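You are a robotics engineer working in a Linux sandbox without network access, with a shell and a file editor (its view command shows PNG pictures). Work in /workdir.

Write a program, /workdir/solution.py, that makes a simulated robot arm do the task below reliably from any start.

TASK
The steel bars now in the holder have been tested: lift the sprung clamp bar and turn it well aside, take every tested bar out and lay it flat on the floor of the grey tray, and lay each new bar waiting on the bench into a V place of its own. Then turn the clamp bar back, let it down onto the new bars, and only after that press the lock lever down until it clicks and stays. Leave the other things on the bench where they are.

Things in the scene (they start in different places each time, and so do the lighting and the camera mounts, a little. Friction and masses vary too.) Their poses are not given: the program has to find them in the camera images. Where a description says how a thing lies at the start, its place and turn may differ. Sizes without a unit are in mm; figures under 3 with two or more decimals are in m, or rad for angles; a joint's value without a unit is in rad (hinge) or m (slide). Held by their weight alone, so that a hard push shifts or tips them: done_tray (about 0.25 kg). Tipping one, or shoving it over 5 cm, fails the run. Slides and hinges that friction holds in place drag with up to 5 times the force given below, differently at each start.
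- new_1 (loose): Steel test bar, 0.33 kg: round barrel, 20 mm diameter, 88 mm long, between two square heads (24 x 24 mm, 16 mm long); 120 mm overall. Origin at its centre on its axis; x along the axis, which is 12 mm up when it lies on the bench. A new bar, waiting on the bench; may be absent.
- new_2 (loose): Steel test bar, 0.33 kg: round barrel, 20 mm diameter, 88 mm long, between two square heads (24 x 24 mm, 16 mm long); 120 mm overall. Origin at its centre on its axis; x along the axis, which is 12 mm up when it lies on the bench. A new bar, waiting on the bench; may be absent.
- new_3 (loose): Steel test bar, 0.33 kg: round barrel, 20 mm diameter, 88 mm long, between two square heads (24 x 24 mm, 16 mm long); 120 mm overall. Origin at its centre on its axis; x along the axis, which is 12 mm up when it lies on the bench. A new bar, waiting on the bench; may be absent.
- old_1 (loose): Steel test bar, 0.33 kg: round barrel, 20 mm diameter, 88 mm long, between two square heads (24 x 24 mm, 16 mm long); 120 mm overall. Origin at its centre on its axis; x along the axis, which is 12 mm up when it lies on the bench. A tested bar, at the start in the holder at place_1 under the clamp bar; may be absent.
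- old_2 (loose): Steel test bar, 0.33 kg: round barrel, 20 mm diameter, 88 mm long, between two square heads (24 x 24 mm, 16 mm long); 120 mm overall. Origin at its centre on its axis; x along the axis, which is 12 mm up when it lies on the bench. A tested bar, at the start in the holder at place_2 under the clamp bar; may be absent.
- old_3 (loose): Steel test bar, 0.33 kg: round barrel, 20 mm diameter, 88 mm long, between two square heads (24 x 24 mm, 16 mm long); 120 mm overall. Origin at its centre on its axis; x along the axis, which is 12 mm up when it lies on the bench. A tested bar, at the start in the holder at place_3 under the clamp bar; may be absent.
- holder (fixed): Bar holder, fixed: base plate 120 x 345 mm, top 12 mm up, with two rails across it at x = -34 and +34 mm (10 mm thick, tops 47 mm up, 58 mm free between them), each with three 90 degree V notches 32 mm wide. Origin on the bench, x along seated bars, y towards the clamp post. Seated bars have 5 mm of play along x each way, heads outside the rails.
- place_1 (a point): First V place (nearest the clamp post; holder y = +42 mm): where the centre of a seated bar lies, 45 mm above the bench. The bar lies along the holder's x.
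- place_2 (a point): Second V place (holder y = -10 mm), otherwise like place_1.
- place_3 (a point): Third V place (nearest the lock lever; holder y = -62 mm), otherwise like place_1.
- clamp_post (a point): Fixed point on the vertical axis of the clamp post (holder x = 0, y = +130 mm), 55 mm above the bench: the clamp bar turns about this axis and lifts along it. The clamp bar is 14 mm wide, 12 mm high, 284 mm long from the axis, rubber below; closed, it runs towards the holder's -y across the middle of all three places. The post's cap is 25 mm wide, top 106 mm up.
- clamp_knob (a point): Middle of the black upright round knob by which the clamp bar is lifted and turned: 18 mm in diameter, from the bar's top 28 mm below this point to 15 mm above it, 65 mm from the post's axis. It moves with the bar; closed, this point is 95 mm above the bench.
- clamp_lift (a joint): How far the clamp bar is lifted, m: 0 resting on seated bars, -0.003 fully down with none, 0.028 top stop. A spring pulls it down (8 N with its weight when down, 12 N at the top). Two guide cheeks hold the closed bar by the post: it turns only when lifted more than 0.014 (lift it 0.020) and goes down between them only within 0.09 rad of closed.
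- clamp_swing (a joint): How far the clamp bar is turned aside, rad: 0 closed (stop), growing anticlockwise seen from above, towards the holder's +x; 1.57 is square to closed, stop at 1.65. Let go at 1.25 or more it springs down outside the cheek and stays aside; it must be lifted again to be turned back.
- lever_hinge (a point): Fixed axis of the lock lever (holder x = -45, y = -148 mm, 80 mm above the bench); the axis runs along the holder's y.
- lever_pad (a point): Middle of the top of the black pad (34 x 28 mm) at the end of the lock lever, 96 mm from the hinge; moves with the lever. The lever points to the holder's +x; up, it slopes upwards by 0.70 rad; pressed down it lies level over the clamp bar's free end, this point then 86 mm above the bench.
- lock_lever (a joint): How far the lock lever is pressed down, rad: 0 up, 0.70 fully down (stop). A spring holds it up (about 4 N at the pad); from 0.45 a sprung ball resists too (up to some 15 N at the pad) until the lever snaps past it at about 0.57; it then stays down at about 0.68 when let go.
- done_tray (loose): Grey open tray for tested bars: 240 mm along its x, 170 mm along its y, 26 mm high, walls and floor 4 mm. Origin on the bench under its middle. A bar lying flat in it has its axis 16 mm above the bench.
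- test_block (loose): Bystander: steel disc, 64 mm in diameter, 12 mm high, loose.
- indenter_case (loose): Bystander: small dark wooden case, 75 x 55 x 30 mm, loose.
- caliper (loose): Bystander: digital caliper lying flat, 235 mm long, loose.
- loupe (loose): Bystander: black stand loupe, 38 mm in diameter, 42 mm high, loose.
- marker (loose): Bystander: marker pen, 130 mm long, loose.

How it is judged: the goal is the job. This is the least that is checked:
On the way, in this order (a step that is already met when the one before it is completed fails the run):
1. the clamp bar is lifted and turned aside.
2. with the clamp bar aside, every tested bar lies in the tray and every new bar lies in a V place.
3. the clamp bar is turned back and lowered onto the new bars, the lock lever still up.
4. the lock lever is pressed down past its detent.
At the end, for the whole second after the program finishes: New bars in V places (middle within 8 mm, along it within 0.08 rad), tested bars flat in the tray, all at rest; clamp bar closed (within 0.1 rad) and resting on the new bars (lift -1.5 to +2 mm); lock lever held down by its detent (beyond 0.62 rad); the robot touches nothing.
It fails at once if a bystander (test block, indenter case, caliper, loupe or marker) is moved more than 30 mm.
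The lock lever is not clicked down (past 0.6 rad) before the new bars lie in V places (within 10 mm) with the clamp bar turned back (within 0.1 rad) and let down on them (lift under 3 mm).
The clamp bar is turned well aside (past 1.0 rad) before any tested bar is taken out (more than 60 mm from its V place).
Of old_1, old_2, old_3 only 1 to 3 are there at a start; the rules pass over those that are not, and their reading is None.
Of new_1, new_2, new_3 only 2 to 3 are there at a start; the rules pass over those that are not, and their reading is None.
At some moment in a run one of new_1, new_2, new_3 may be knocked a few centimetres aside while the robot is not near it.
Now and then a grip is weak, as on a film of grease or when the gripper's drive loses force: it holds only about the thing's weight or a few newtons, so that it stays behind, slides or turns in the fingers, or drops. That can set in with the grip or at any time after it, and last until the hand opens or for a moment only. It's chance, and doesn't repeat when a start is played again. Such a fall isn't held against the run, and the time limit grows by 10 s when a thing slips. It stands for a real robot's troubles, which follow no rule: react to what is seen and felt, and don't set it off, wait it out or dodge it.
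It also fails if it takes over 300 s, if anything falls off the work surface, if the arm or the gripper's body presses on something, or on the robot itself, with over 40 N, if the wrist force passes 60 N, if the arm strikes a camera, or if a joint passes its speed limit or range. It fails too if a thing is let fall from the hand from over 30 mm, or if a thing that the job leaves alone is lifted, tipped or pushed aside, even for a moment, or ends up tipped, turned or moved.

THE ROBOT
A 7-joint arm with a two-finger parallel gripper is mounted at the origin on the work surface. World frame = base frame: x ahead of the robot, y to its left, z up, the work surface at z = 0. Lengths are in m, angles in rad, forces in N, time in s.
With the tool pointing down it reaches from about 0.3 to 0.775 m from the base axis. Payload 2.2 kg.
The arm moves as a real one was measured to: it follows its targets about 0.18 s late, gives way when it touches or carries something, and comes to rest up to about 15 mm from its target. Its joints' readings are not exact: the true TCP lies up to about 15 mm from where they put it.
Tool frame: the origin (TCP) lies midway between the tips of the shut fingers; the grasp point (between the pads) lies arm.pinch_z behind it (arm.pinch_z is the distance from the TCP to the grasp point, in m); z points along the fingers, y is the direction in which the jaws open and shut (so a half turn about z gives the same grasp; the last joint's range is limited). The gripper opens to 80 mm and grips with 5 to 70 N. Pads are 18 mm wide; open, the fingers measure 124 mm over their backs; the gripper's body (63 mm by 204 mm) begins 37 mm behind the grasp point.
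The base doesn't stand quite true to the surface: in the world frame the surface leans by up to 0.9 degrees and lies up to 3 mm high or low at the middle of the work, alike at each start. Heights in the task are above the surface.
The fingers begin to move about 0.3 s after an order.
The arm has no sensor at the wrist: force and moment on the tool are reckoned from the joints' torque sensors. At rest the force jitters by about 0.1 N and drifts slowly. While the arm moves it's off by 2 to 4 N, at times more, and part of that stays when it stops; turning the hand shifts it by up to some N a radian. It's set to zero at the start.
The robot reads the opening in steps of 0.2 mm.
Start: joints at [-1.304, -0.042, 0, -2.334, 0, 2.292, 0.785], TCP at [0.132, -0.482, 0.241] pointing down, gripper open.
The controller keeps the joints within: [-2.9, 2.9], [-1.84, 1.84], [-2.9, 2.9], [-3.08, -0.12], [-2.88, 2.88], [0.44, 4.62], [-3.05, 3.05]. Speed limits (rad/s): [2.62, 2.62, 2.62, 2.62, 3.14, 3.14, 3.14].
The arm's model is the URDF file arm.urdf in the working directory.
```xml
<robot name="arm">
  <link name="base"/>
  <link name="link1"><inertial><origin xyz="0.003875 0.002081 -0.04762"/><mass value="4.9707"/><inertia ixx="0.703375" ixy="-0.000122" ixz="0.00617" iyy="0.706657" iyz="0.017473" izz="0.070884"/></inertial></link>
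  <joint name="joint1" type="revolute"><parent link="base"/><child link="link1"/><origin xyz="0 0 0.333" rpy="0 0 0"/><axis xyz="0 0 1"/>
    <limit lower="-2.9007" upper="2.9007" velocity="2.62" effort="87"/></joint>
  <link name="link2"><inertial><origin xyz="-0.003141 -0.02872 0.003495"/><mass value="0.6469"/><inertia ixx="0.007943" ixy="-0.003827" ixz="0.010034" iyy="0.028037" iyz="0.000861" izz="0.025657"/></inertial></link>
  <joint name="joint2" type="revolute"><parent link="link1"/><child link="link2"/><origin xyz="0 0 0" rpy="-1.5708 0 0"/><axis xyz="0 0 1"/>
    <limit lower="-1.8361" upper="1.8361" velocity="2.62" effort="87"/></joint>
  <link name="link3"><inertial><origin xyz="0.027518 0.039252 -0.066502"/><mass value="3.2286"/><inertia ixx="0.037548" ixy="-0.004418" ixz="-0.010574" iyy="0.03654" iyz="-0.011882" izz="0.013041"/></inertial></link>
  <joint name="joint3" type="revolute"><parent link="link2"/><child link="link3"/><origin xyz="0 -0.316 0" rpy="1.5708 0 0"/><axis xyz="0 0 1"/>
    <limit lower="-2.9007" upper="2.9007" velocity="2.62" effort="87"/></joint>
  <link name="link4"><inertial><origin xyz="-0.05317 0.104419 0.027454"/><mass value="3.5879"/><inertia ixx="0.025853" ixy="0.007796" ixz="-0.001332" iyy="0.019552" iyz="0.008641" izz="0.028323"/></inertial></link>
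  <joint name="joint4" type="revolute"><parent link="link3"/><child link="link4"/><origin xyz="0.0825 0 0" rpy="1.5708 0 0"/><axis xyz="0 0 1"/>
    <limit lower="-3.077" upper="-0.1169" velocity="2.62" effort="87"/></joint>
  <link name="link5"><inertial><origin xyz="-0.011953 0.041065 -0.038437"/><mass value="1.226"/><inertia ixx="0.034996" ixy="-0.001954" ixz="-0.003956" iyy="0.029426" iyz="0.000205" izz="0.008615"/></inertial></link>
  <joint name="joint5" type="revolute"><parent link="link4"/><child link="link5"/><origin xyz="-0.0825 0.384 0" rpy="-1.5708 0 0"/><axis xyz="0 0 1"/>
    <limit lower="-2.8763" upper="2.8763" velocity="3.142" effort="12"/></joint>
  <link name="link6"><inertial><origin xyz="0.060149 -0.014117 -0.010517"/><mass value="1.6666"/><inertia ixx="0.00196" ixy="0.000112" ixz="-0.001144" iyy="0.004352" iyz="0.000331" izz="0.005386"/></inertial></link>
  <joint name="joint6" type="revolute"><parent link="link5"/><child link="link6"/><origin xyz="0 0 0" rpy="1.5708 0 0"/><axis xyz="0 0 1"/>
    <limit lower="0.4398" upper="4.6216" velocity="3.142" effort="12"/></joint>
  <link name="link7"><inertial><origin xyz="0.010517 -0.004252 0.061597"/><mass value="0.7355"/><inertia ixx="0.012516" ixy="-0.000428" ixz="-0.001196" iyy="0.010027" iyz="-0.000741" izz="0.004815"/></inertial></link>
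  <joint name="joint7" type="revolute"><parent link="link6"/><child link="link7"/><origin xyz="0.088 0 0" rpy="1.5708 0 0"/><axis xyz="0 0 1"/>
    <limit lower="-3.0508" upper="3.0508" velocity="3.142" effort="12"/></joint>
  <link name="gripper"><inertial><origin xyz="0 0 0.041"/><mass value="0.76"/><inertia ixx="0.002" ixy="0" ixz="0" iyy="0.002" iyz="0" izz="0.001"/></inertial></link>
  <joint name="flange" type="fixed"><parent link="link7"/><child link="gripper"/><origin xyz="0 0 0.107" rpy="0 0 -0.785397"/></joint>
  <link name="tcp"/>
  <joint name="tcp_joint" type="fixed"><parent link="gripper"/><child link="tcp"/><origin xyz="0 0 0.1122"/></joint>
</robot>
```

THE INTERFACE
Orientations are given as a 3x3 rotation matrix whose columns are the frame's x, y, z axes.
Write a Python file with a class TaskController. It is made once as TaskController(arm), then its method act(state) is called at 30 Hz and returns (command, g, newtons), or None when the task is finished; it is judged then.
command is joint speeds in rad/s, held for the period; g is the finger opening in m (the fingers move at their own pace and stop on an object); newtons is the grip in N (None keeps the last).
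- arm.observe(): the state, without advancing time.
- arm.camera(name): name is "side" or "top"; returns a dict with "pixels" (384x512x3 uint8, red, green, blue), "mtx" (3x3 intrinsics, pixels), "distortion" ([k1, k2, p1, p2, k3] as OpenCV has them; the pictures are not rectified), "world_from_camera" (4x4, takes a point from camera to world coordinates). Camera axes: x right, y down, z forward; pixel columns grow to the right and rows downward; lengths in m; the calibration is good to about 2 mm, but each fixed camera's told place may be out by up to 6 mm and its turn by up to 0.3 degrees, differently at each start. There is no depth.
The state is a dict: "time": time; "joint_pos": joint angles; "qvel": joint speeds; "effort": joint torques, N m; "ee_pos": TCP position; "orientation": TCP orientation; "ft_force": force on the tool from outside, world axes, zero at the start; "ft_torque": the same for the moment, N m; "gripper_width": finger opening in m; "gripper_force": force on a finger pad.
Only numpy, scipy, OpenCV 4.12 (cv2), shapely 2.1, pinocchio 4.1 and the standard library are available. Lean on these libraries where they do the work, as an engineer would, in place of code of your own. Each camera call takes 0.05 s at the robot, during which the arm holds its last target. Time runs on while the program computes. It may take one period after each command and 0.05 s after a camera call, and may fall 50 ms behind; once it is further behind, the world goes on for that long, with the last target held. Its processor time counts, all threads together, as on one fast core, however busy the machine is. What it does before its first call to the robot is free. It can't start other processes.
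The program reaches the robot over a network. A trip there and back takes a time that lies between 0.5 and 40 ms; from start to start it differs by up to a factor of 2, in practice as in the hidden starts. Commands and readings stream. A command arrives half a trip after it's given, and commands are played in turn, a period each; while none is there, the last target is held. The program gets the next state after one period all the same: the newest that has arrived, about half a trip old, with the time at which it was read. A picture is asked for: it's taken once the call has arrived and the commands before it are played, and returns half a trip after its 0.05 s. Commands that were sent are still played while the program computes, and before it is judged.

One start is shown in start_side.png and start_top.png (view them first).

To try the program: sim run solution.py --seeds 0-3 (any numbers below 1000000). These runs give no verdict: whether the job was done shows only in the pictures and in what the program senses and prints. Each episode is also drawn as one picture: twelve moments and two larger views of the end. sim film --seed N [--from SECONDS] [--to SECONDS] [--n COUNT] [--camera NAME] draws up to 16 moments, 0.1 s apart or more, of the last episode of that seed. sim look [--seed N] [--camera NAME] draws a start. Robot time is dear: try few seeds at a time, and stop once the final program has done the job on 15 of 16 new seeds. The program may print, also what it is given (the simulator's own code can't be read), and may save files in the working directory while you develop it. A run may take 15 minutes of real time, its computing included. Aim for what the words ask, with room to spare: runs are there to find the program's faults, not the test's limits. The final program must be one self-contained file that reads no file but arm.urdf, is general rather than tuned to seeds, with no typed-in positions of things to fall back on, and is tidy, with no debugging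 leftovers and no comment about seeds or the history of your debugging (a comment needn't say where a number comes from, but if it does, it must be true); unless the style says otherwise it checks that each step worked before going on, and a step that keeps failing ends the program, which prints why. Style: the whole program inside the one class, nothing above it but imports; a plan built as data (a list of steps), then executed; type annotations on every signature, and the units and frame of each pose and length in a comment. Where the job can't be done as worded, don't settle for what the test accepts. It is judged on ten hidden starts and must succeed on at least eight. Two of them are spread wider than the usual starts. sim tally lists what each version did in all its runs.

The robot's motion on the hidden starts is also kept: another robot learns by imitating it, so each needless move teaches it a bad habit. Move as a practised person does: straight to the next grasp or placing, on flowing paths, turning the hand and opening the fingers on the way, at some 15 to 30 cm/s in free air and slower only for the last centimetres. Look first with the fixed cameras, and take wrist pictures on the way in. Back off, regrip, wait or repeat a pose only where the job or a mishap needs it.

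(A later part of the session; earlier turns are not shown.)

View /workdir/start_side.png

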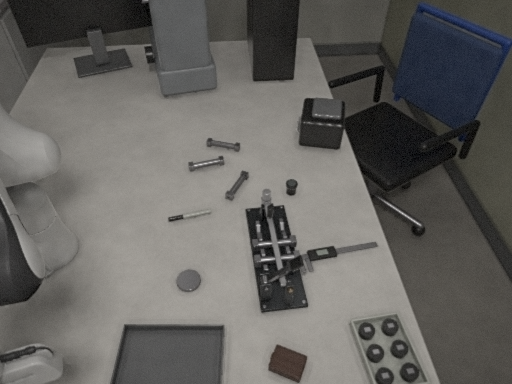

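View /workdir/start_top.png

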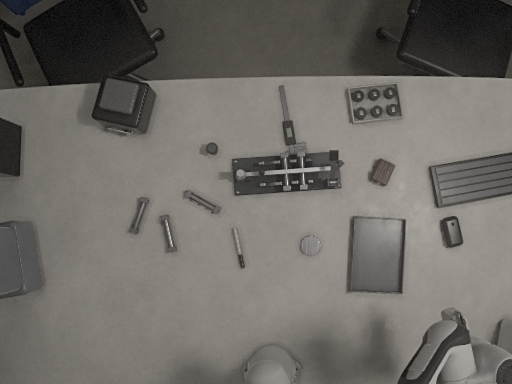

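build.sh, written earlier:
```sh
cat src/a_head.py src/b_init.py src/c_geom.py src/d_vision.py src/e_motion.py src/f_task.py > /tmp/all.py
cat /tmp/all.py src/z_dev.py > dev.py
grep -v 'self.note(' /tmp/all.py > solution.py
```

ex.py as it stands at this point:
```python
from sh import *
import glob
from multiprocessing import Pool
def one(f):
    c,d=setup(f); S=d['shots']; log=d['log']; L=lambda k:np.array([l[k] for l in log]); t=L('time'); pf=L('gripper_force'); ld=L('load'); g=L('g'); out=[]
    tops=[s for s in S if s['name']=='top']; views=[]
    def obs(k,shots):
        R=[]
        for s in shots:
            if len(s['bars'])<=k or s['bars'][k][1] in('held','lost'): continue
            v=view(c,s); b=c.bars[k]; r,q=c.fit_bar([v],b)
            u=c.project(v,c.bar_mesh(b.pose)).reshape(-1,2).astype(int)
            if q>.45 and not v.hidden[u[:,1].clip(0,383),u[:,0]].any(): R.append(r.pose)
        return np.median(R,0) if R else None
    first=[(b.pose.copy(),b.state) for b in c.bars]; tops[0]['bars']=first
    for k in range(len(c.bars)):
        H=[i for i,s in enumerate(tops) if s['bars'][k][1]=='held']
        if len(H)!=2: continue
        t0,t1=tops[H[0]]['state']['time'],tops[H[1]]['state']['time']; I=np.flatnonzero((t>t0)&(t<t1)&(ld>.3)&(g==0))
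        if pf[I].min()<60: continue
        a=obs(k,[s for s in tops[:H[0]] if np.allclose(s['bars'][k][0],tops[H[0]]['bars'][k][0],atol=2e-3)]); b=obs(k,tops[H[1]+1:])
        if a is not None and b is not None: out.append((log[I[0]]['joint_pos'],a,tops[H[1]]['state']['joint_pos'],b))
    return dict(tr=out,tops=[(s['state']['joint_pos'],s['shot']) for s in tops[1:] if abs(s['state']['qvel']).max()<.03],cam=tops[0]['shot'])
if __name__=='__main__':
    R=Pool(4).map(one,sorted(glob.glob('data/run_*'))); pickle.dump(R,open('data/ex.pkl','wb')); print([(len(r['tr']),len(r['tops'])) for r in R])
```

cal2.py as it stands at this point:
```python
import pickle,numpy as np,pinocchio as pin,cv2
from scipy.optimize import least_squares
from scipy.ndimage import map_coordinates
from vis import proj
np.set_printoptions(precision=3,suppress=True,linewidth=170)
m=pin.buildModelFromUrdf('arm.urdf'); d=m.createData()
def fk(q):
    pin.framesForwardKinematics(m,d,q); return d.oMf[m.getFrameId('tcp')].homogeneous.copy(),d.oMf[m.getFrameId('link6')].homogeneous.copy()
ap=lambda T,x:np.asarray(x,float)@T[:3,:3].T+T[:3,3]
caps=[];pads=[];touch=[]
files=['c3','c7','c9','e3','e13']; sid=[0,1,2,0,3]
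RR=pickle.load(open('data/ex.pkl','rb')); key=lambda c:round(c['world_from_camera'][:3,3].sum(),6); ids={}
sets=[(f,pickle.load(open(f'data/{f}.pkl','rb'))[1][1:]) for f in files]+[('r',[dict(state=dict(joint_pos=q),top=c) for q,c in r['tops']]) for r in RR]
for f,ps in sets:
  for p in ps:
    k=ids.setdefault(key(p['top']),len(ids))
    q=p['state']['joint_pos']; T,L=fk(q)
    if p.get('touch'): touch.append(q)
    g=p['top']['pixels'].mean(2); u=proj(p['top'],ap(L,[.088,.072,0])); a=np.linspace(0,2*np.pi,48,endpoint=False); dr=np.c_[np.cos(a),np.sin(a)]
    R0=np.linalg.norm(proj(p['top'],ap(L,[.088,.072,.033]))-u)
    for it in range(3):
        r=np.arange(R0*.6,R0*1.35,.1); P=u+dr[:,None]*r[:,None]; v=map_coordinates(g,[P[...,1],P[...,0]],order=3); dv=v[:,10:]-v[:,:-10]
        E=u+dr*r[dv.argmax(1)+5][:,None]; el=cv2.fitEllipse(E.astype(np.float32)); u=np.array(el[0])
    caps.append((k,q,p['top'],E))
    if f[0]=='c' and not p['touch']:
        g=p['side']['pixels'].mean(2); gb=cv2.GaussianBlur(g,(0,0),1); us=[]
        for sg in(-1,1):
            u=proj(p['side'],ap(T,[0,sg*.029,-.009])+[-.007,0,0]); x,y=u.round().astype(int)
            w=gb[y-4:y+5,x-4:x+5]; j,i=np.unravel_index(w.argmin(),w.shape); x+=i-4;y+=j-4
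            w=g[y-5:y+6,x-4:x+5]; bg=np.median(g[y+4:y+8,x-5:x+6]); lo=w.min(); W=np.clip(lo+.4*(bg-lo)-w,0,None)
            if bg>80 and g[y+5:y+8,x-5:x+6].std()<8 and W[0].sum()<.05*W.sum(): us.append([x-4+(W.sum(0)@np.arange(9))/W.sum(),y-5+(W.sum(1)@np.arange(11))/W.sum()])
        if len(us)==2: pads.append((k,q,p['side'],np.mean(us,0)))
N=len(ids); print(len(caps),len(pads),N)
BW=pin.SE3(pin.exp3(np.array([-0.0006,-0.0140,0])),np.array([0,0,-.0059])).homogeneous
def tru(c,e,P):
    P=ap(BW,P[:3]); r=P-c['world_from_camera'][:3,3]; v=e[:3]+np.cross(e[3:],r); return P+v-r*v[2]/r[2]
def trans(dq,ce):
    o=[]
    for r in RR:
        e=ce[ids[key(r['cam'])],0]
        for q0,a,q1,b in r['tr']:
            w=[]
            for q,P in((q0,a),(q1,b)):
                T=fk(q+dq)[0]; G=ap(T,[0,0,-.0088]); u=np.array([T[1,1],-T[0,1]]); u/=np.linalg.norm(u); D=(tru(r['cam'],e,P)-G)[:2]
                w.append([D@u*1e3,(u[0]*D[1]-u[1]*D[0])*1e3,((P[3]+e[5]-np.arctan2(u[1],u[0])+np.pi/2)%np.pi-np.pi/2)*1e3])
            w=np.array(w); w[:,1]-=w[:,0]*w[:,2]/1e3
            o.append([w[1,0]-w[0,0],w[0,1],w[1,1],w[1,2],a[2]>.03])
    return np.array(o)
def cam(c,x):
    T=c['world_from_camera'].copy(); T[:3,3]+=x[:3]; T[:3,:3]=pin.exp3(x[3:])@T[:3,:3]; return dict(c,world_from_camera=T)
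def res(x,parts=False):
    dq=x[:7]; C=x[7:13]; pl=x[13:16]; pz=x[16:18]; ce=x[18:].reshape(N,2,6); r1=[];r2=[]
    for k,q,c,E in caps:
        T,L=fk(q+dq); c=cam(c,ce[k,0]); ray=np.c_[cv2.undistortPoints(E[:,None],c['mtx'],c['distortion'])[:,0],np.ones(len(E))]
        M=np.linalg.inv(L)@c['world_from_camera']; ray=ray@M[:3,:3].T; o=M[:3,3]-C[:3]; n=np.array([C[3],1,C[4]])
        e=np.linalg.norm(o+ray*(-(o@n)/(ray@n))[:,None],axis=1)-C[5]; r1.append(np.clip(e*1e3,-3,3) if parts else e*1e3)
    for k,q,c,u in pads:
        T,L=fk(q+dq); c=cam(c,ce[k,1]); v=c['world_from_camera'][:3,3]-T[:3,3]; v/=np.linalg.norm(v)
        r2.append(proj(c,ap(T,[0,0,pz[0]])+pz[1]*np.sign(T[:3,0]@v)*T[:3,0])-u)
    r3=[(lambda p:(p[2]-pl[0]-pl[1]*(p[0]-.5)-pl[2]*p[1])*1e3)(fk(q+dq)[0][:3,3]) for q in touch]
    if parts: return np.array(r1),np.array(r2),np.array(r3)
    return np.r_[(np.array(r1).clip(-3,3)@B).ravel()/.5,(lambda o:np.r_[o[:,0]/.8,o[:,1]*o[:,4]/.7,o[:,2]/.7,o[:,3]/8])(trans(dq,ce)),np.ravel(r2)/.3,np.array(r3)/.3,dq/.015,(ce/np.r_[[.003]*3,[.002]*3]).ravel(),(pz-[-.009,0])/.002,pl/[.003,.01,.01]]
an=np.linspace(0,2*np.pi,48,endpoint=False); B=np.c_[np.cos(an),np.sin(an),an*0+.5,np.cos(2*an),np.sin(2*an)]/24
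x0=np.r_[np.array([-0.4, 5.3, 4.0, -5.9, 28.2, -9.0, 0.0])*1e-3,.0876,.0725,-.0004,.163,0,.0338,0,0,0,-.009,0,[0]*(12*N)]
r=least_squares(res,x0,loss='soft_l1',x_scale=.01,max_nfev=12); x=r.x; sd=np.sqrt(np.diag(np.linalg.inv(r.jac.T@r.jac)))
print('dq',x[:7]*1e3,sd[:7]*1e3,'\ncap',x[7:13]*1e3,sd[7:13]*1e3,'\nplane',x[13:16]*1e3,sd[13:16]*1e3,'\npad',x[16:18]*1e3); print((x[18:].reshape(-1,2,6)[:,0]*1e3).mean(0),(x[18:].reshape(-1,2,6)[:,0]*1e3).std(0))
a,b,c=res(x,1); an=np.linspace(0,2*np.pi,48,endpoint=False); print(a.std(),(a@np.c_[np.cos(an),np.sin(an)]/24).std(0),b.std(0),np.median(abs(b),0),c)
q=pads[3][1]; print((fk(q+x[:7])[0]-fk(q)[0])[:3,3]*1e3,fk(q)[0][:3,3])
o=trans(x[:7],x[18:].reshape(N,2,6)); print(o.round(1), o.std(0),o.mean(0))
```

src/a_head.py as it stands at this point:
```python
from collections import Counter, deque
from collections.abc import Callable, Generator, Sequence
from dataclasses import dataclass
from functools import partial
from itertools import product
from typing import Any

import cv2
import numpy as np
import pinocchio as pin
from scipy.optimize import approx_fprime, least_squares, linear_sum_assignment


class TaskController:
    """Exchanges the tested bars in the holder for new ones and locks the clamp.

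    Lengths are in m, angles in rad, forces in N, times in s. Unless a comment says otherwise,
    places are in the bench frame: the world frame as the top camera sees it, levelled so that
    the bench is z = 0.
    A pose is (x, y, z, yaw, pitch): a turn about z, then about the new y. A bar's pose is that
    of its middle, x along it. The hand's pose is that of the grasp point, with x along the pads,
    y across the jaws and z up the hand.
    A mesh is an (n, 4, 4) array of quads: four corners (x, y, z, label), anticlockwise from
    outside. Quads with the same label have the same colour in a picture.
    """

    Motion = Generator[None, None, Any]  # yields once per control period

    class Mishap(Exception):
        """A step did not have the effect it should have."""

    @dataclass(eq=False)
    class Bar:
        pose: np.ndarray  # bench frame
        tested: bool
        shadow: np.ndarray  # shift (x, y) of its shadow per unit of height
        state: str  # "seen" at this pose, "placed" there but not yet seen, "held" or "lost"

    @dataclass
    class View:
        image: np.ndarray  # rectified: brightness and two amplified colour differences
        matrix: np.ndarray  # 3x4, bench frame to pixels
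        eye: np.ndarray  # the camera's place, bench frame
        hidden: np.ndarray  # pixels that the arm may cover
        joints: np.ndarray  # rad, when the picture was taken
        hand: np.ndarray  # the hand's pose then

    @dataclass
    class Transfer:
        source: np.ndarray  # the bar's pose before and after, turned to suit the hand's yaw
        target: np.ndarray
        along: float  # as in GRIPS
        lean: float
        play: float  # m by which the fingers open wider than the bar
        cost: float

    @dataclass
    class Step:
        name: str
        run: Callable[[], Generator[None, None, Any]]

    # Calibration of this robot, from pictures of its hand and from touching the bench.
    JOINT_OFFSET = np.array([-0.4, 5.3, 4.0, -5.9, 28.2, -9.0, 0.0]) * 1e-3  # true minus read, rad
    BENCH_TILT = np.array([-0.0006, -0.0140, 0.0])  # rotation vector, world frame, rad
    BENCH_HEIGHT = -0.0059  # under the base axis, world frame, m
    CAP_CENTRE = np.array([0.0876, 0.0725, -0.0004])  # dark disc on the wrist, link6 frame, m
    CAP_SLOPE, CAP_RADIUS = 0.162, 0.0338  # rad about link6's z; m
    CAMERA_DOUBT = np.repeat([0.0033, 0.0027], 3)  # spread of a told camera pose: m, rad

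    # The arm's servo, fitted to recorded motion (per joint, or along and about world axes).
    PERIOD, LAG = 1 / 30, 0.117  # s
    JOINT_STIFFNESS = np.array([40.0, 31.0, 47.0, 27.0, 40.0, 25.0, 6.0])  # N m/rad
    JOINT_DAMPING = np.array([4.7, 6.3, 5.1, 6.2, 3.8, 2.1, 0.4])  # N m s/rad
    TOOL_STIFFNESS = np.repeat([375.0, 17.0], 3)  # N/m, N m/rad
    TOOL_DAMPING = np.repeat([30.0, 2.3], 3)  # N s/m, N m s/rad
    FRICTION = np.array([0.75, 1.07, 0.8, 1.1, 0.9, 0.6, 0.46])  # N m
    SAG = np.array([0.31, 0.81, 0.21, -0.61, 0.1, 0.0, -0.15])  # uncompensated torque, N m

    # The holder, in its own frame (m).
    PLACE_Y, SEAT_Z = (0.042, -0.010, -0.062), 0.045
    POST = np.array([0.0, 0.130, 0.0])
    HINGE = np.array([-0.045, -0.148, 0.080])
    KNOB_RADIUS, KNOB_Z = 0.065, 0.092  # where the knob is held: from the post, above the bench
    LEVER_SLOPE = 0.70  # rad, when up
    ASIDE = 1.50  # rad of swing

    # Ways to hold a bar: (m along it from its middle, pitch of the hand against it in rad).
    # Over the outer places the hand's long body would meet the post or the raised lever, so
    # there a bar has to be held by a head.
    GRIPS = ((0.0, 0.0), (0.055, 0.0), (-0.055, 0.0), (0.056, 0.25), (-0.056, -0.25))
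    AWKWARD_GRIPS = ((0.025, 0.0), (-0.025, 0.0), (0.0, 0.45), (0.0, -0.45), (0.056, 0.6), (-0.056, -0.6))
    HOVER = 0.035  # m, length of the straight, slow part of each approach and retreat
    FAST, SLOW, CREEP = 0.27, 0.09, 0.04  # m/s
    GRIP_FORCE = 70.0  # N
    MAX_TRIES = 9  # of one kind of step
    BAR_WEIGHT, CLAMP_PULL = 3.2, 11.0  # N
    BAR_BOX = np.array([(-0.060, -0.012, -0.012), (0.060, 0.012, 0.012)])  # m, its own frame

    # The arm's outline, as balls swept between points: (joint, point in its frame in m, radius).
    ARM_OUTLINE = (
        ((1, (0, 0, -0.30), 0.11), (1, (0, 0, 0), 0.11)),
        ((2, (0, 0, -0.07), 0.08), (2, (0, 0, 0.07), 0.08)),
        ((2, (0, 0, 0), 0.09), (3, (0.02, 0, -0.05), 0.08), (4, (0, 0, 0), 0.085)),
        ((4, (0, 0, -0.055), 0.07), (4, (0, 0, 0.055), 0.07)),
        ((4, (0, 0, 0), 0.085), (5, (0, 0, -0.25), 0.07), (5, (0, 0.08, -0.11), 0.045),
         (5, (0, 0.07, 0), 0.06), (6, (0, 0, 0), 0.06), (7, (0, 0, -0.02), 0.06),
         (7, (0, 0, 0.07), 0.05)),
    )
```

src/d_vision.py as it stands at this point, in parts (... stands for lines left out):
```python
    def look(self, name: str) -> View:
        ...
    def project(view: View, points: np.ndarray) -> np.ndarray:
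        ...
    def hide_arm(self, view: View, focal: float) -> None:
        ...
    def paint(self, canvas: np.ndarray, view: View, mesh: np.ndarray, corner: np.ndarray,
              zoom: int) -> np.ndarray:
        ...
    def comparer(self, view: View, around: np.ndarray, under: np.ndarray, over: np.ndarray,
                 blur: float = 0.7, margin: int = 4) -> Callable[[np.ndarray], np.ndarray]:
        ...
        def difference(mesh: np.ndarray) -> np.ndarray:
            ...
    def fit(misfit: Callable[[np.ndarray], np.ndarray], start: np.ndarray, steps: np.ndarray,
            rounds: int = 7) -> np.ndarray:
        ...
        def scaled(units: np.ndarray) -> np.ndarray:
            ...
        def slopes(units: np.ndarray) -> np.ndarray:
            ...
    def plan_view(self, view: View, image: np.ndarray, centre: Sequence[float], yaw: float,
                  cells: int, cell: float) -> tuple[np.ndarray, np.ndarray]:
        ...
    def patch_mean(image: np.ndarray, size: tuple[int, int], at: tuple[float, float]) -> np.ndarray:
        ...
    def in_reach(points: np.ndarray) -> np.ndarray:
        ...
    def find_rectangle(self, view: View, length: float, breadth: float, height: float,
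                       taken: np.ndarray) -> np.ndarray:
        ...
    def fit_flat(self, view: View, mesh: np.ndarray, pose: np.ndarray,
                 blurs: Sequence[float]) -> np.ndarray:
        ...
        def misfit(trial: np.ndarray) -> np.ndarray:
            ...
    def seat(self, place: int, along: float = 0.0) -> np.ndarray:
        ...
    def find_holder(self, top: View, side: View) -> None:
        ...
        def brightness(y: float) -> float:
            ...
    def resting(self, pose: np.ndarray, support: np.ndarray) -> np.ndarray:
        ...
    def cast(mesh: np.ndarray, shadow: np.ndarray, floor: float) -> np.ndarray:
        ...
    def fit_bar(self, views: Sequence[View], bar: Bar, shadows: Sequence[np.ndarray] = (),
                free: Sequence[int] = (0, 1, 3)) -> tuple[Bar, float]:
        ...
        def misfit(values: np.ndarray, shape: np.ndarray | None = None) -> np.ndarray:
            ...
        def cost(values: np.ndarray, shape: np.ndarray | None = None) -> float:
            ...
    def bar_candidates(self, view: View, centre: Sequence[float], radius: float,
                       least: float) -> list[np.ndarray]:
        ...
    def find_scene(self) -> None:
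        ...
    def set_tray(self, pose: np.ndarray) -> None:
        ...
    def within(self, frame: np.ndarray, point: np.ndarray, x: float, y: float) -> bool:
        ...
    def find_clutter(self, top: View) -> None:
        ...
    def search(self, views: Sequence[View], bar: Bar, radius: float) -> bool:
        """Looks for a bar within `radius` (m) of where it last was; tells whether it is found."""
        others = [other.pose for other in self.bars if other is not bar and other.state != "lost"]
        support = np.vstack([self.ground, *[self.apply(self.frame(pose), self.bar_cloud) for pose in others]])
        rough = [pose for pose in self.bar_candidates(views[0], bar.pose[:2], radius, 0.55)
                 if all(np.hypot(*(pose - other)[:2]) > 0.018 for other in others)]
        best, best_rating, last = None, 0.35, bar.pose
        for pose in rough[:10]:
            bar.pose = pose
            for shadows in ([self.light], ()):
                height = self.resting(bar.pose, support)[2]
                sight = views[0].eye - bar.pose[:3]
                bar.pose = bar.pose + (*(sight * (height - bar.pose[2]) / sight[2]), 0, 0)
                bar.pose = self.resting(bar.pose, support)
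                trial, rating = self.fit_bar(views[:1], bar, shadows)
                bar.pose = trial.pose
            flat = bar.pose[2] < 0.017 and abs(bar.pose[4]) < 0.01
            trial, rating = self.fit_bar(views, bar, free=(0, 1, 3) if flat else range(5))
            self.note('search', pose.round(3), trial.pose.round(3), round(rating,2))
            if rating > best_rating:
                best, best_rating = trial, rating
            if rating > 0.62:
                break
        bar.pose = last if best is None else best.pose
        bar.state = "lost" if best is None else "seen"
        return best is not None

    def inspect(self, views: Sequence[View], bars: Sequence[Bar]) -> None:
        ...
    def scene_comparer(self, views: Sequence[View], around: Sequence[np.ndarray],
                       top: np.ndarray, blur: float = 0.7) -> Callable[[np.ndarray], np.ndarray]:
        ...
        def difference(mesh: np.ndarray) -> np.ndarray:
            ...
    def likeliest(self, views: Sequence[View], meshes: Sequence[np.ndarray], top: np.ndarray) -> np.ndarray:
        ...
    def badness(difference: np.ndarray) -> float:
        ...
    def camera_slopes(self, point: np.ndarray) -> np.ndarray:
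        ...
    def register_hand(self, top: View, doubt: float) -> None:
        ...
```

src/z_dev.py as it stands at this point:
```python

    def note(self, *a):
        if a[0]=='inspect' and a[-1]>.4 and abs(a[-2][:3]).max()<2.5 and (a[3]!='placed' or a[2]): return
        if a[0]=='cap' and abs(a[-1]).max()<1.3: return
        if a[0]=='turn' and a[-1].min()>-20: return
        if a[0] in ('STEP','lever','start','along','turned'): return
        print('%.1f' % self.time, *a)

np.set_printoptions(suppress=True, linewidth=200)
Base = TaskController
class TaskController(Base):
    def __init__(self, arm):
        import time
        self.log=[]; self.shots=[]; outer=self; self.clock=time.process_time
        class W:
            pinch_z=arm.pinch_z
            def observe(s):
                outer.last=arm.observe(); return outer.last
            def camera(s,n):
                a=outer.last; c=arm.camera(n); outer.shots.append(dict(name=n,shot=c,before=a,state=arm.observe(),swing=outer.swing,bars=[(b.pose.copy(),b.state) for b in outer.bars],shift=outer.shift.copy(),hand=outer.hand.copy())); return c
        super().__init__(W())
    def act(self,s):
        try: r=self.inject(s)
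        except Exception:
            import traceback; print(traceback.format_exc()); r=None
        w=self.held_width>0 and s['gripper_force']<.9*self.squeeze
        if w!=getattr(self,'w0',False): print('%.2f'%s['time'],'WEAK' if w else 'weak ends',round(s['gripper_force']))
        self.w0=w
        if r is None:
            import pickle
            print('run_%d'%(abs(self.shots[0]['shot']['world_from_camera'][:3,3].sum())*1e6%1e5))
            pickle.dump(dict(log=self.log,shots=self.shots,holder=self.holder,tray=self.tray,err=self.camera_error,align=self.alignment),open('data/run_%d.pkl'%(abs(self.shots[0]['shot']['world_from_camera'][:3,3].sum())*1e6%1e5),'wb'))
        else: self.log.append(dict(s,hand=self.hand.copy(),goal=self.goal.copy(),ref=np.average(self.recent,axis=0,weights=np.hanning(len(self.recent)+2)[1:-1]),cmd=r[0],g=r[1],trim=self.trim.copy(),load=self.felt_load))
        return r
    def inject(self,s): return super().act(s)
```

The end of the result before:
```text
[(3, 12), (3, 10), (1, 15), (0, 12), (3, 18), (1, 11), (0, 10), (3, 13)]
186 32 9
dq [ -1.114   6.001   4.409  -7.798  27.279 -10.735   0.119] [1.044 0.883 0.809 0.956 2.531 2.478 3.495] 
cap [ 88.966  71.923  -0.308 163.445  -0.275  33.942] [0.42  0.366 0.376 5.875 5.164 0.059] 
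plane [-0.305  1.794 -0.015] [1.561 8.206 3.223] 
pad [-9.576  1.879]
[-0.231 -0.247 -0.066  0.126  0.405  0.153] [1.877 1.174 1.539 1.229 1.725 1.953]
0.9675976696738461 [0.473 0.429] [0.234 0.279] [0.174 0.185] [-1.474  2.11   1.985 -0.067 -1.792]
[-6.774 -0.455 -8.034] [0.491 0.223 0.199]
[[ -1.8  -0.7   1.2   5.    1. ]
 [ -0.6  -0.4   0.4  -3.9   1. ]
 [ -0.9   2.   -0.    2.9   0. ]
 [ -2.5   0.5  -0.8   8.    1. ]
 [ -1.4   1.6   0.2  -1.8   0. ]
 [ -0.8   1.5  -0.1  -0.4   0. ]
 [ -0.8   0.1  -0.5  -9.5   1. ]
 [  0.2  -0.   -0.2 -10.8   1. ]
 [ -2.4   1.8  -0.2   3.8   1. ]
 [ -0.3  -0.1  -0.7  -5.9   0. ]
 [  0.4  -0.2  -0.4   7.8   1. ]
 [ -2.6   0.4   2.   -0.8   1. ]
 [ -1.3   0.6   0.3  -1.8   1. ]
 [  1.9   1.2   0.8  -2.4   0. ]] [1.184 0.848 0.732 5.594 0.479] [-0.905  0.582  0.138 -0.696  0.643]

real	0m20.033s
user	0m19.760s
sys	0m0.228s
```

```bash
cd /workdir; sed -i 's/q>.45 and not v.hidden\[u\[:,1\].clip(0,383),u\[:,0\]\].any()/q>.3 and v.hidden[u[:,1].clip(0,383),u[:,0]].mean()<.1/; s/if pf\[I\].min()<60/if pf[I[3:]].min()<50/' ex.py; python ex.py; sed -i "s/r=least_squares(res,x0,loss='soft_l1',x_scale=.01,max_nfev=12)/r=least_squares(res,x0,x_scale=.01,max_nfev=8); r=least_squares(res,r.x,loss='soft_l1',f_scale=2,x_scale=.01,max_nfev=15)/" cal2.py; OMP_NUM_THREADS=1 python cal2.py
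```

```text
[(4, 12), (3, 10), (3, 15), (1, 12), (3, 18), (2, 11), (3, 10), (4, 13)]
186 32 9
dq [ -1.813   6.341   5.726  -5.941  21.938 -16.49    4.97 ] [0.904 0.698 0.617 0.717 1.784 1.602 2.453] 
cap [ 88.102  72.397   0.503 184.407  -3.925  34.081] [0.295 0.278 0.266 4.319 4.123 0.051] 
plane [-0.053 13.384 -0.716] [0.378 1.039 0.542] 
pad [-10.441   2.277]
[ 0.17  -0.742  0.199  0.594  0.884  0.421] [3.048 1.41  2.472 1.417 1.259 2.497]
0.8748087228126541 [0.322 0.31 ] [0.183 0.289] [0.144 0.169] [ 0.096  0.007 -0.053  0.212 -0.274]
[-7.276 -0.133 -8.18 ] [0.491 0.223 0.199]
[[ -0.9  -0.4   1.1   7.4   1. ]
 [  0.2  -0.2  -0.1  -3.8   1. ]
 [ -0.4  -0.3   0.8  -3.2   1. ]
 [ -0.6   1.9  -0.7   2.5   0. ]
 [ -1.4  -0.    0.7  10.1   1. ]
 [ -1.2   2.2   0.5  -0.    0. ]
 [ -0.3   2.5  -0.4   1.3   0. ]
 [ -1.1   0.9   0.6   4.1   1. ]
 [ -0.8   0.3   0.7  -2.    1. ]
 [ -0.7  -0.3  -0.4 -10.4   1. ]
 [  1.7  -0.2   0.7  -1.9   1. ]
 [  0.5   0.2  -0.5 -11.2   1. ]
 [ -1.8   1.4   0.3   4.9   1. ]
 [  0.    0.1  -0.5  -6.4   0. ]
 [  0.2  -0.4  -0.4   7.1   1. ]
 [ -0.1  -1.    0.1   8.5   0. ]
 [  1.4   0.2   0.2   1.9   1. ]
 [ -2.8   1.4   0.1  -3.1   0. ]
 [ -0.1   2.2   0.4  -7.3   0. ]
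 [ -0.8   0.7   0.1   2.    1. ]
 [ -0.6   0.7   1.4  -0.5   1. ]
 [ -1.    0.3   0.3  -0.2   1. ]
 [  1.7  -0.    0.7  -1.5   0. ]] [1.033 0.939 0.555 5.546 0.476] [-0.391  0.533  0.258 -0.082  0.652]
```

```bash
cd /workdir; mkdir -p data/old; mv data/run_* data/old/; cat > sub.py <<'E'
def sub(f,*prs):
    s=open('src/'+f).read()
    for a,b in prs:
        assert a in s,a
        s=s.replace(a,b)
    open('src/'+f,'w').write(s)
E
python - <<'E'
from sub import sub
sub('a_head.py',("[-0.4, 5.3, 4.0, -5.9, 28.2, -9.0, 0.0]","[-1.8, 6.3, 5.7, -5.9, 21.9, -16.5, 5.0]"),("[-0.0006, -0.0140, 0.0]","[-0.0007, -0.0134, 0.0]"),("-0.0059","-0.0067"),("[0.0876, 0.0725, -0.0004]","[0.0881, 0.0724, 0.0005]"),("0.162, 0.0338","0.182, 0.0341"))
sub('d_vision.py',("for shadows in ([self.light], ()):","for _ in range(2):"),("self.fit_bar(views[:1], bar, shadows)","self.fit_bar(views[:1], bar, [self.light])"))
sub('z_dev.py',("    def inject(self,s): return super().act(s)","""    def inject(self,s):
        import os
        r=super().act(s)
        if r is None or not os.path.exists('inject.txt'): return r
        if not hasattr(self,'inj'): self.inj=eval(open('inject.txt').read()); self.ng=0; self.was=False; self.until=-1
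        held=self.held_width>0
        if held and not self.was: self.ng+=1; self.t0=s['time']
        self.was=held
        if held and self.ng in self.inj and s['time']-self.t0>self.inj[self.ng][0]:
            _,self.kind,dur=self.inj.pop(self.ng); self.until=s['time']+dur; print('INJECT',self.kind,round(s['time'],1),self.hand.round(3)); self.w1=self.width
        if s['time']<self.until: return (r[0],self.w1+.004,r[2]) if self.kind=='drop' else (r[0],r[1],5.)
        return r"""),("        if a[0] in ('STEP'","        if a[0] in('grip','knob','down','pressed') and abs(a[1 if a[0]!='down' else 2][:3]).max()<(2.2 if a[0]!='pressed' else 7): return\n        if a[0]=='lower' and abs(a[2][:3]).max()<2.2: return\n        if a[0]=='transfer': a=(a[0],a[1][:3],a[2][:3],*a[3:])\n        if a[0] in ('STEP'"),
("a[-1]>.4 and abs(a[-2][:3]).max()<2.5 and (a[3]!='placed' or a[2])","a[-1]>.3 and abs(a[-2][:3]).max()<(2.5 if a[1]==2 else 6)"))
E
sh build.sh; echo "{1:(1.0,'drop',.15),3:(.9,'drop',.15),5:(.6,'weak',.6),7:(1.4,'drop',.15)}" > inject.txt; sim run dev.py --seeds 10-11 | cut -c1-170
```

```text
seed 10: stopped at 74.75 s: the arm or the gripper's body pressed on something with over 40 N (gripper body/arm wrist3 on clamp_swing_c0) (74.75 s, 8.0 s of it while the
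  peaks (forces smoothed over 0.04 s; joint_speed as a share of its limit): {'wrist_N': 38.39, 'joint_speed': 0.56}
  printed:
    INJECT drop 6.7 [ 0.504 -0.01   0.113 -1.243  0.001]
    7.04 WEAK 2
    7.28 weak ends 70
    8.4 down 1.495 [  2.5  -0.4  17.4  -5.3 -10.5] [-4.6 -3.  14. ]
    8.7 transfer [ 0.482 -0.036  0.045] [ 0.462 -0.398  0.016] -0.055 0.0 4.4
    14.7 cap [ 0.462 -0.343  0.302] [ 1.3 -1.2] [ 1.  -1.3]
    14.7 transfer [ 0.478 -0.14   0.045] [ 0.4   -0.399  0.016] 0.056 0.25 5.3
    INJECT drop 19.1 [ 0.546 -0.169  0.173 -0.149  0.245]
    19.43 WEAK 0
    19.6 turn 1 [0.056 0.25  0.002] [  0. -30. -28. -61. -79. -13.  -9.  -9. -10. -22.]
    At 19.8 s, trying to lay a tested bar in the tray: it slipped out of the fingers.
    19.75 weak ends 0
    23.4 inspect 2 True seen [ 0.461 -0.396  0.016 -1.554  0.   ] [-0.1 -5.4  0.   6.5  0. ] 0.64
    23.4 search [ 0.462 -0.403  0.012  1.571  0.   ] [ 0.46  -0.401  0.016  1.585  0.   ] 0.68
    23.4 inspect 2 False seen [0.672 0.246 0.012 2.54  0.   ] [21.6 -9.9  0.   5.2  0. ] 0.35
    23.4 search [0.714 0.238 0.012 2.618 0.   ] [0.716 0.239 0.012 2.535 0.   ] 0.81
    23.4 search [ 0.38  -0.275  0.012  2.487  0.   ] [ 0.382 -0.275  0.012  2.486  0.   ] 0.52
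    23.4 search [ 0.501 -0.326  0.012  3.011  0.   ] [ 0.488 -0.323  0.034  3.149  0.04 ] 0.05
    23.4 search [ 0.565 -0.409  0.012  1.571  0.   ] [ 0.537 -0.41   0.016  1.588  0.   ] 0.33
    23.4 search [ 0.502 -0.409  0.012  1.571  0.   ] [ 0.499 -0.409  0.016  1.583  0.   ] 0.43
    23.4 search [ 0.396 -0.337  0.012  2.749  0.   ] [ 0.4   -0.365  0.027  3.105  0.319] 0.32
    23.4 search [ 0.588 -0.371  0.012  1.702  0.   ] [ 0.588 -0.394  0.012  1.563  0.   ] 0.36
    23.4 search [ 0.545 -0.311  0.012  2.487  0.   ] [ 0.551 -0.301  0.013  2.751 -0.161] -0.28
    23.4 transfer [ 0.382 -0.275  0.012] [ 0.399 -0.411  0.016] -0.055 0.0 2.3
    30.8 transfer [0.483 0.269 0.012] [ 0.479 -0.088  0.045] 0.0 0.0 1.0
    35.2 inspect 2 False seen [0.454 0.389 0.012 0.135 0.   ] [0. 0. 0. 0. 0.] nan
    INJECT weak 36.0 [ 0.483  0.266  0.062 -0.438  0.   ]
    36.05 WEAK 5
    36.65 weak ends 70
    38.8 transfer [0.454 0.389 0.012] [ 0.478 -0.14   0.045] 0.056 0.25 3.8
    46.7 transfer [0.716 0.239 0.012] [ 0.481 -0.036  0.045] -0.055 0.0 4.1
    INJECT drop 51.6 [ 0.549  0.126  0.145 -0.339  0.005]
    51.98 WEAK 0
    At 52.3 s, trying to seat a new bar: it slipped out of the fingers.
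    52.31 weak ends 0
    55.8 search [ 0.353 -0.055  0.012  2.88   0.   ] [ 0.374 -0.059  0.04   2.906  0.296] 0.32
    55.8 search [ 0.546 -0.038  0.012  1.44   0.   ] [ 0.564 -0.046  0.012  1.491  0.   ] 0.13
    55.8 search [0.487 0.083 0.012 0.    0.   ] [ 0.491  0.104  0.012 -0.079  0.   ] 0.16
    55.8 search [0.522 0.05  0.012 3.011 0.   ] [ 0.54   0.047  0.022  2.925 -0.04 ] -0.5
    55.8 search [0.419 0.017 0.012 1.309 0.   ] [0.396 0.021 0.012 1.565 0.   ] 0.15
    55.8 search [ 0.448 -0.037  0.012  1.571  0.   ] [ 0.464 -0.052  0.044  1.585  0.499] 0.2
    55.8 search [ 0.619 -0.015  0.012  1.309  0.   ] [ 0.623 -0.019  0.012  1.343  0.   ] 0.39
    55.8 search [ 0.353 -0.055  0.012  2.88   0.   ] [ 0.374 -0.059  0.04   2.906  0.296] 0.32
    55.8 search [ 0.793 -0.022  0.012  0.     0.   ] [ 0.775 -0.027  0.012 -0.013  0.   ] 0.1
    55.8 search [ 0.696 -0.318  0.012  2.88   0.   ] [ 0.698 -0.294  0.012  3.067  0.   ] 0.25
    55.8 search [ 0.701 -0.243  0.012  3.011  0.   ] [ 0.7   -0.271  0.012  2.847  0.   ] 0.26
    55.8 search [ 0.546 -0.038  0.012  1.44   0.   ] [ 0.564 -0.046  0.012  1.491  0.   ] 0.13
    55.8 search [ 0.407 -0.328  0.012  2.88   0.   ] [ 0.408 -0.295  0.012  3.148  0.   ] 0.16
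    55.8 search [0.487 0.083 0.012 0.    0.   ] [ 0.491  0.104  0.012 -0.079  0.   ] 0.16
    55.8 search [0.522 0.05  0.012 3.011 0.   ] [ 0.54   0.047  0.022  2.925 -0.04 ] -0.5
    55.8 search [0.7   0.008 0.012 0.    0.   ] [0.696 0.001 0.012 0.022 0.   ] 0.18
    55.8 transfer [ 0.623 -0.019  0.012] [0.672 0.246 0.012] 0.0 0.0 9.4
    63.4 measured [-0.007  0.03   0.008]
    64.4 measured [-0.008 -0.001  0.007]
    65.3 measured [-0.007 -0.038  0.007]
    66.2 measured [-0.008 -0.036  0.007]
    At 66.2 s, trying to seat a new bar: the hand met something.
    67.4 stayed 0.22633260159327762 [ 1.4 11.3  0.  52.8  0. ]
    70.7 search [0.62  0.011 0.012 1.309 0.   ] [0.619 0.026 0.012 1.368 0.   ] 0.37
    70.7 search [0.693 0.009 0.012 0.    0.   ] [0.686 0.001 0.012 0.021 0.   ] 0.18
    70.7 search [0.726 0.03  0.012 0.    0.   ] [0.762 0.028 0.012 0.014 0.   ] 0.39
    70.7 search [ 0.547 -0.032  0.012  1.44   0.   ] [ 0.567 -0.044  0.012  1.431  0.   ] 0.22
    70.7 search [0.506 0.07  0.012 3.011 0.   ] [ 0.501  0.058  0.028  2.981 -0.107] 0.02
    70.7 search [0.754 0.03  0.012 0.131 0.   ] [0.765 0.029 0.012 0.009 0.   ] 0.4
    70.7 transfer [0.765 0.029 0.012] [ 0.481 -0.036  0.045] -0.055 0.0 27.3
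    74.7 inspect 1 False seen [0.765 0.029 0.012 0.009 0.   ] [-3.1 -0.6  0.  33.6  0. ] -0.06
seed 11: ran (69.1 s, 4.3 s of it while the program computed)
  peaks (forces smoothed over 0.04 s; joint_speed as a share of its limit): {'wrist_N': 23.64, 'joint_speed': 0.75}
  printed:
    3.9 cap [ 0.447 -0.038  0.41 ] [5.5 1.1] [5.5 1.1]
    INJECT drop 6.0 [ 0.467 -0.038  0.114 -1.44   0.001]
    6.37 WEAK 2
    6.60 weak ends 70
    7.7 down 1.511 [  3.    0.2  17.6  -5.1 -11.6] [-3.3 -1.2 15.4]
    8.0 transfer [ 0.438 -0.059  0.045] [ 0.402 -0.417  0.016] -0.055 0.0 2.6
    11.89 WEAK 52
    11.96 weak ends 70
    13.7 lower False [  2.1  -1.2  10.7   4.4 -12.5] [-0.7  1.8  7.6] -1.4
    14.3 turn 2 [-0.054 -0.001  0.003] [  0. -28. -34. -29. -20.   5.  45. 130. 319. 514.]
    14.3 measured [-0.064  0.037  0.008]
    15.8 lower False [  2.8  -1.    6.7   0.9 -11.8] [-0.2  1.1  7.9] -2.3
    16.2 transfer [ 0.423 -0.161  0.045] [ 0.34  -0.421  0.016] 0.056 0.25 5.0
    19.3 inspect 2 True placed [ 0.402 -0.417  0.016 -1.501 -0.   ] [ 3.5  7.7  0.  -1.1  0. ] 0.73
    INJECT drop 20.4 [ 0.489 -0.207  0.178 -0.303  0.245]
    20.75 WEAK 0
    At 21.1 s, trying to lay a tested bar in the tray: it slipped out of the fingers.
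    21.07 weak ends 0
    24.7 inspect 2 True seen [ 0.405 -0.409  0.016 -1.502  0.   ] [ 1.2 -5.1  0.  -9.3  0. ] 0.42
    24.7 search [ 0.407 -0.423  0.012  1.571  0.   ] [ 0.408 -0.419  0.016  1.633  0.   ] 0.78
    24.7 search [ 0.303 -0.308  0.012  0.131  0.   ] [ 0.31  -0.314  0.012  0.205  0.   ] 0.54
    24.7 search [ 0.462 -0.316  0.012  2.88   0.   ] [ 0.467 -0.309  0.01   3.186 -0.075] -0.09
    24.7 search [ 0.402 -0.27   0.012  2.749  0.   ] [ 0.41  -0.259  0.014  2.893  0.204] 0.24
    24.7 search [ 0.439 -0.407  0.012  1.571  0.   ] [ 0.424 -0.403  0.036  1.642 -0.04 ] 0.51
    24.7 search [ 0.532 -0.44   0.012  1.571  0.   ] [ 0.525 -0.407  0.05   1.649  0.184] 0.17
    24.7 transfer [ 0.31  -0.314  0.012] [ 0.342 -0.421  0.016] -0.056 -0.25 4.3
    28.3 cap rejected (26.609386444091797, 27.29616928100586) (21.71242904663086, 27.589818954467773)
    28.4 inspect 2 False seen [0.37  0.398 0.012 2.763 0.   ] [  6.3  -2.3   0.  -15.4   0. ] 0.04
    28.4 search [0.42  0.405 0.012 2.749 0.   ] [0.419 0.414 0.012 2.77  0.   ] 0.68
    31.6 transfer [0.267 0.322 0.012] [ 0.432 -0.11   0.045] 0.0 0.0 1.3
    36.5 cap [0.274 0.323 0.296] [8.7 0.9] [2.6 0.3]
    INJECT weak 37.4 [0.27  0.317 0.061 0.927 0.001]
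    37.40 WEAK 5
    38.00 weak ends 70
    40.6 transfer [0.419 0.414 0.012] [ 0.442 -0.059  0.045] -0.055 0.0 3.4
    INJECT drop 52.0 [ 0.494 -0.027  0.116 -0.992 -0.001]
    52.35 WEAK 2
    52.58 weak ends 70
    At 53.1 s, trying to close the clamp bar: the hand met something.
    55.4 clamp seen 0.13999999999999999
    55.4 inspect 2 False seen [ 0.442 -0.059  0.044 -0.172  0.02 ] [-0.3 -5.2  7.9 15.  22.9] 0.3
    58.5 search [ 0.449 -0.195  0.012  1.571  0.   ] [ 0.461 -0.174  0.049  1.426 -0.017] 0.1
    58.5 search [0.47  0.057 0.012 0.    0.   ] [ 0.466  0.082  0.012 -0.133  0.   ] 0.07
    58.5 search [ 0.443 -0.06   0.012  2.88   0.   ] [ 0.441 -0.059  0.045  2.959  0.   ] 0.36
    58.5 search [0.397 0.016 0.012 1.702 0.   ] [ 0.428 -0.001  0.049  1.552  0.373] 0.12
    58.5 search [ 0.356 -0.161  0.012  1.178  0.   ] [ 0.338 -0.166  0.012  1.452  0.   ] 0.13
    Done: the new bars are clamped and locked, the tested ones lie in the tray.
    run_14991
seed 10 drawn, picture: /workdir/pics/film_49_10.png
seed 11 drawn, picture: /workdir/pics/film_49_11.png
2 run
```

```bash
cd /workdir; sim film --seed 10 --from 51.5 --to 66 --n 12 --camera side
```

View /workdir/pics/film_49_10.png

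View /workdir/pics/film_49_11.png

```text
picture: /workdir/pics/part_0_10.png
```

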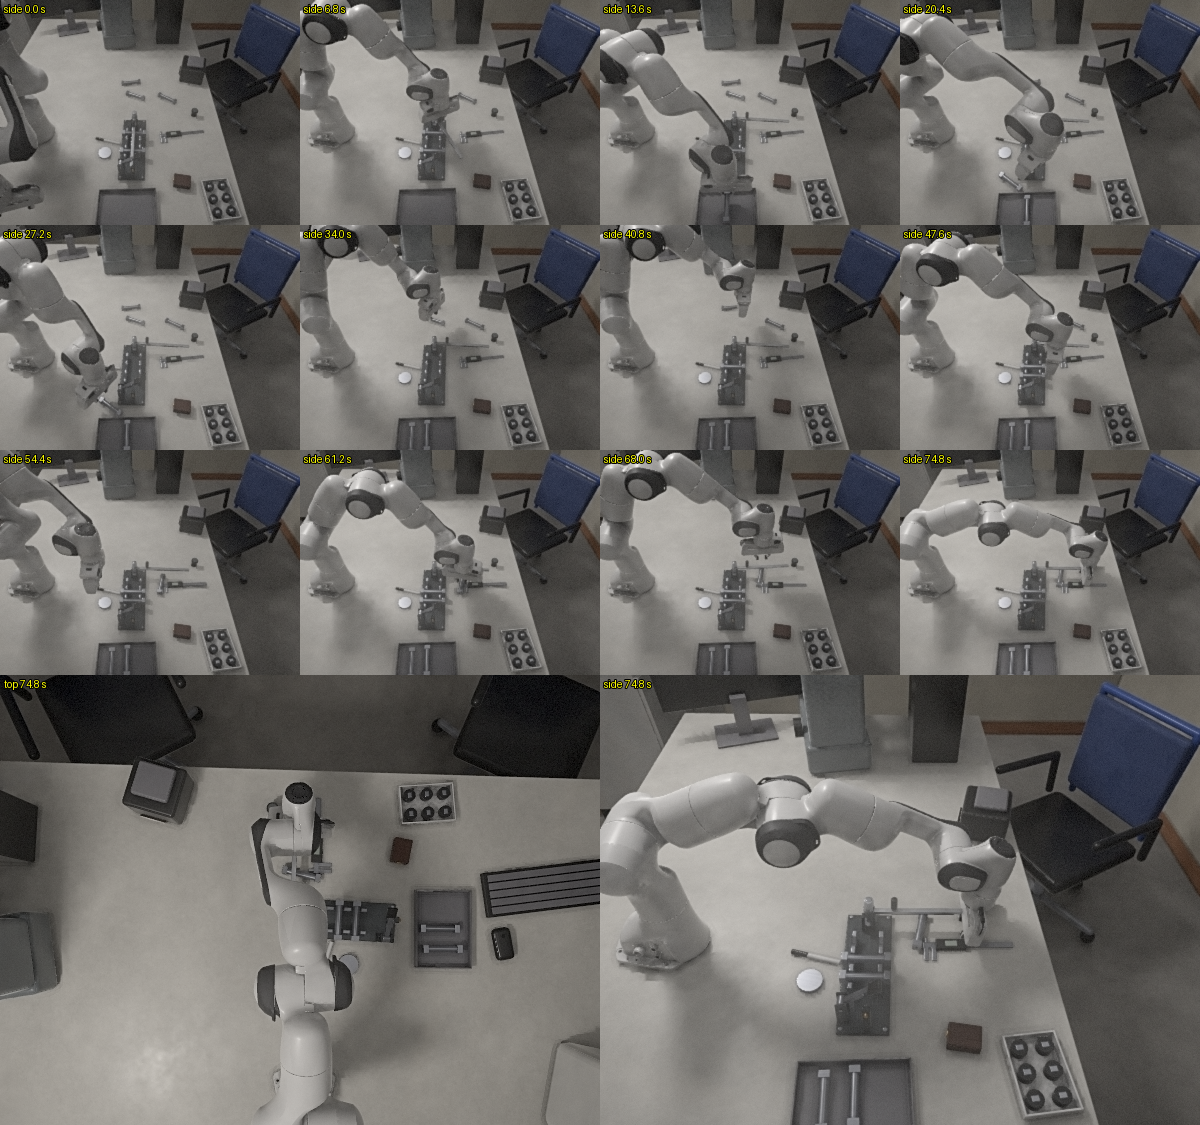

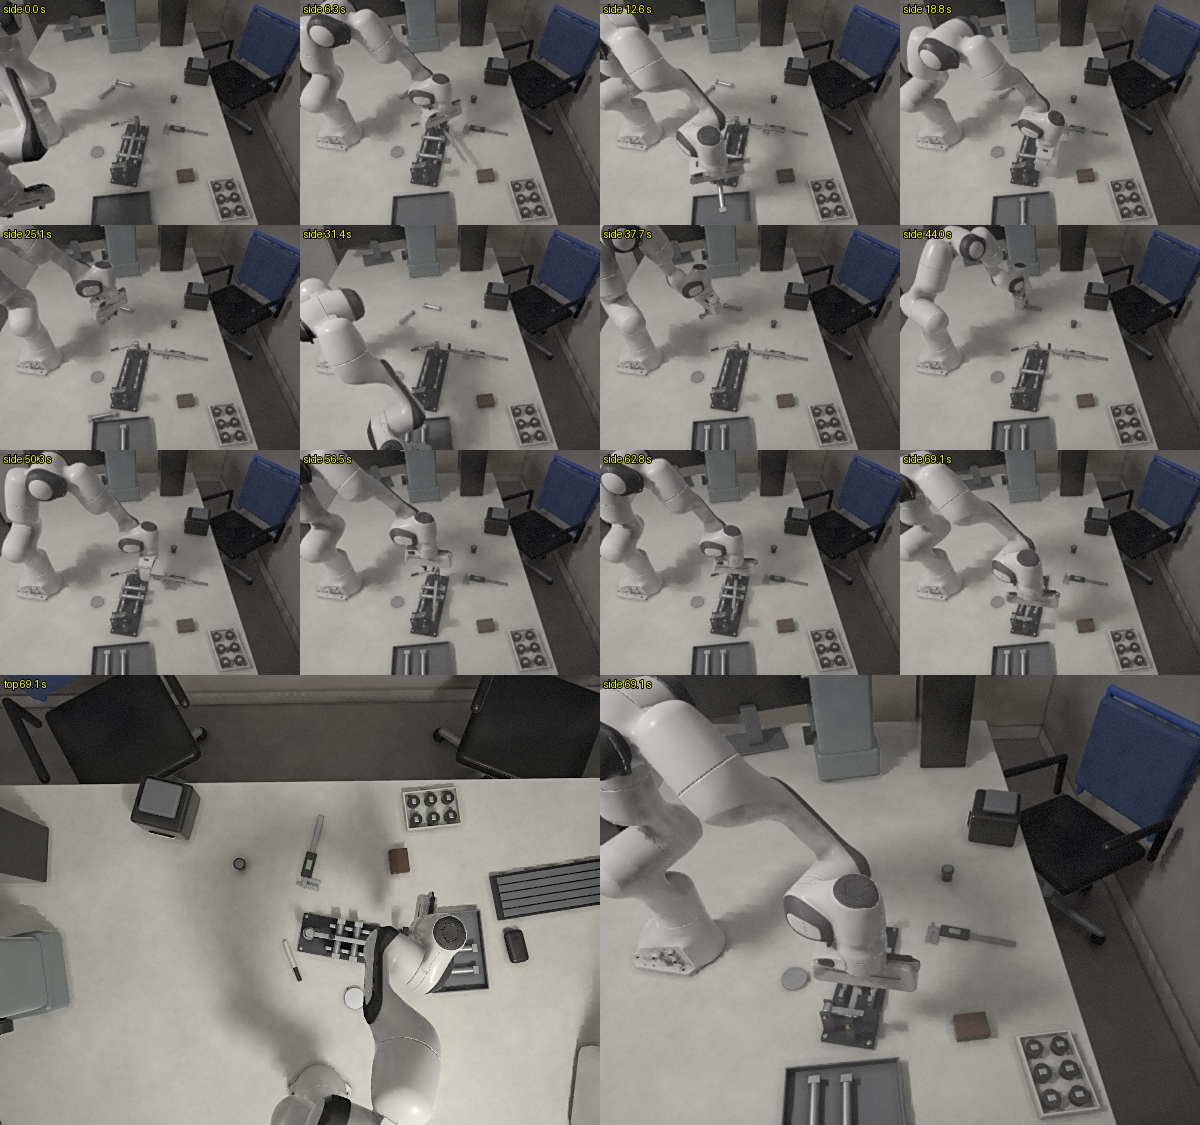

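View /workdir/pics/part_0_10.png

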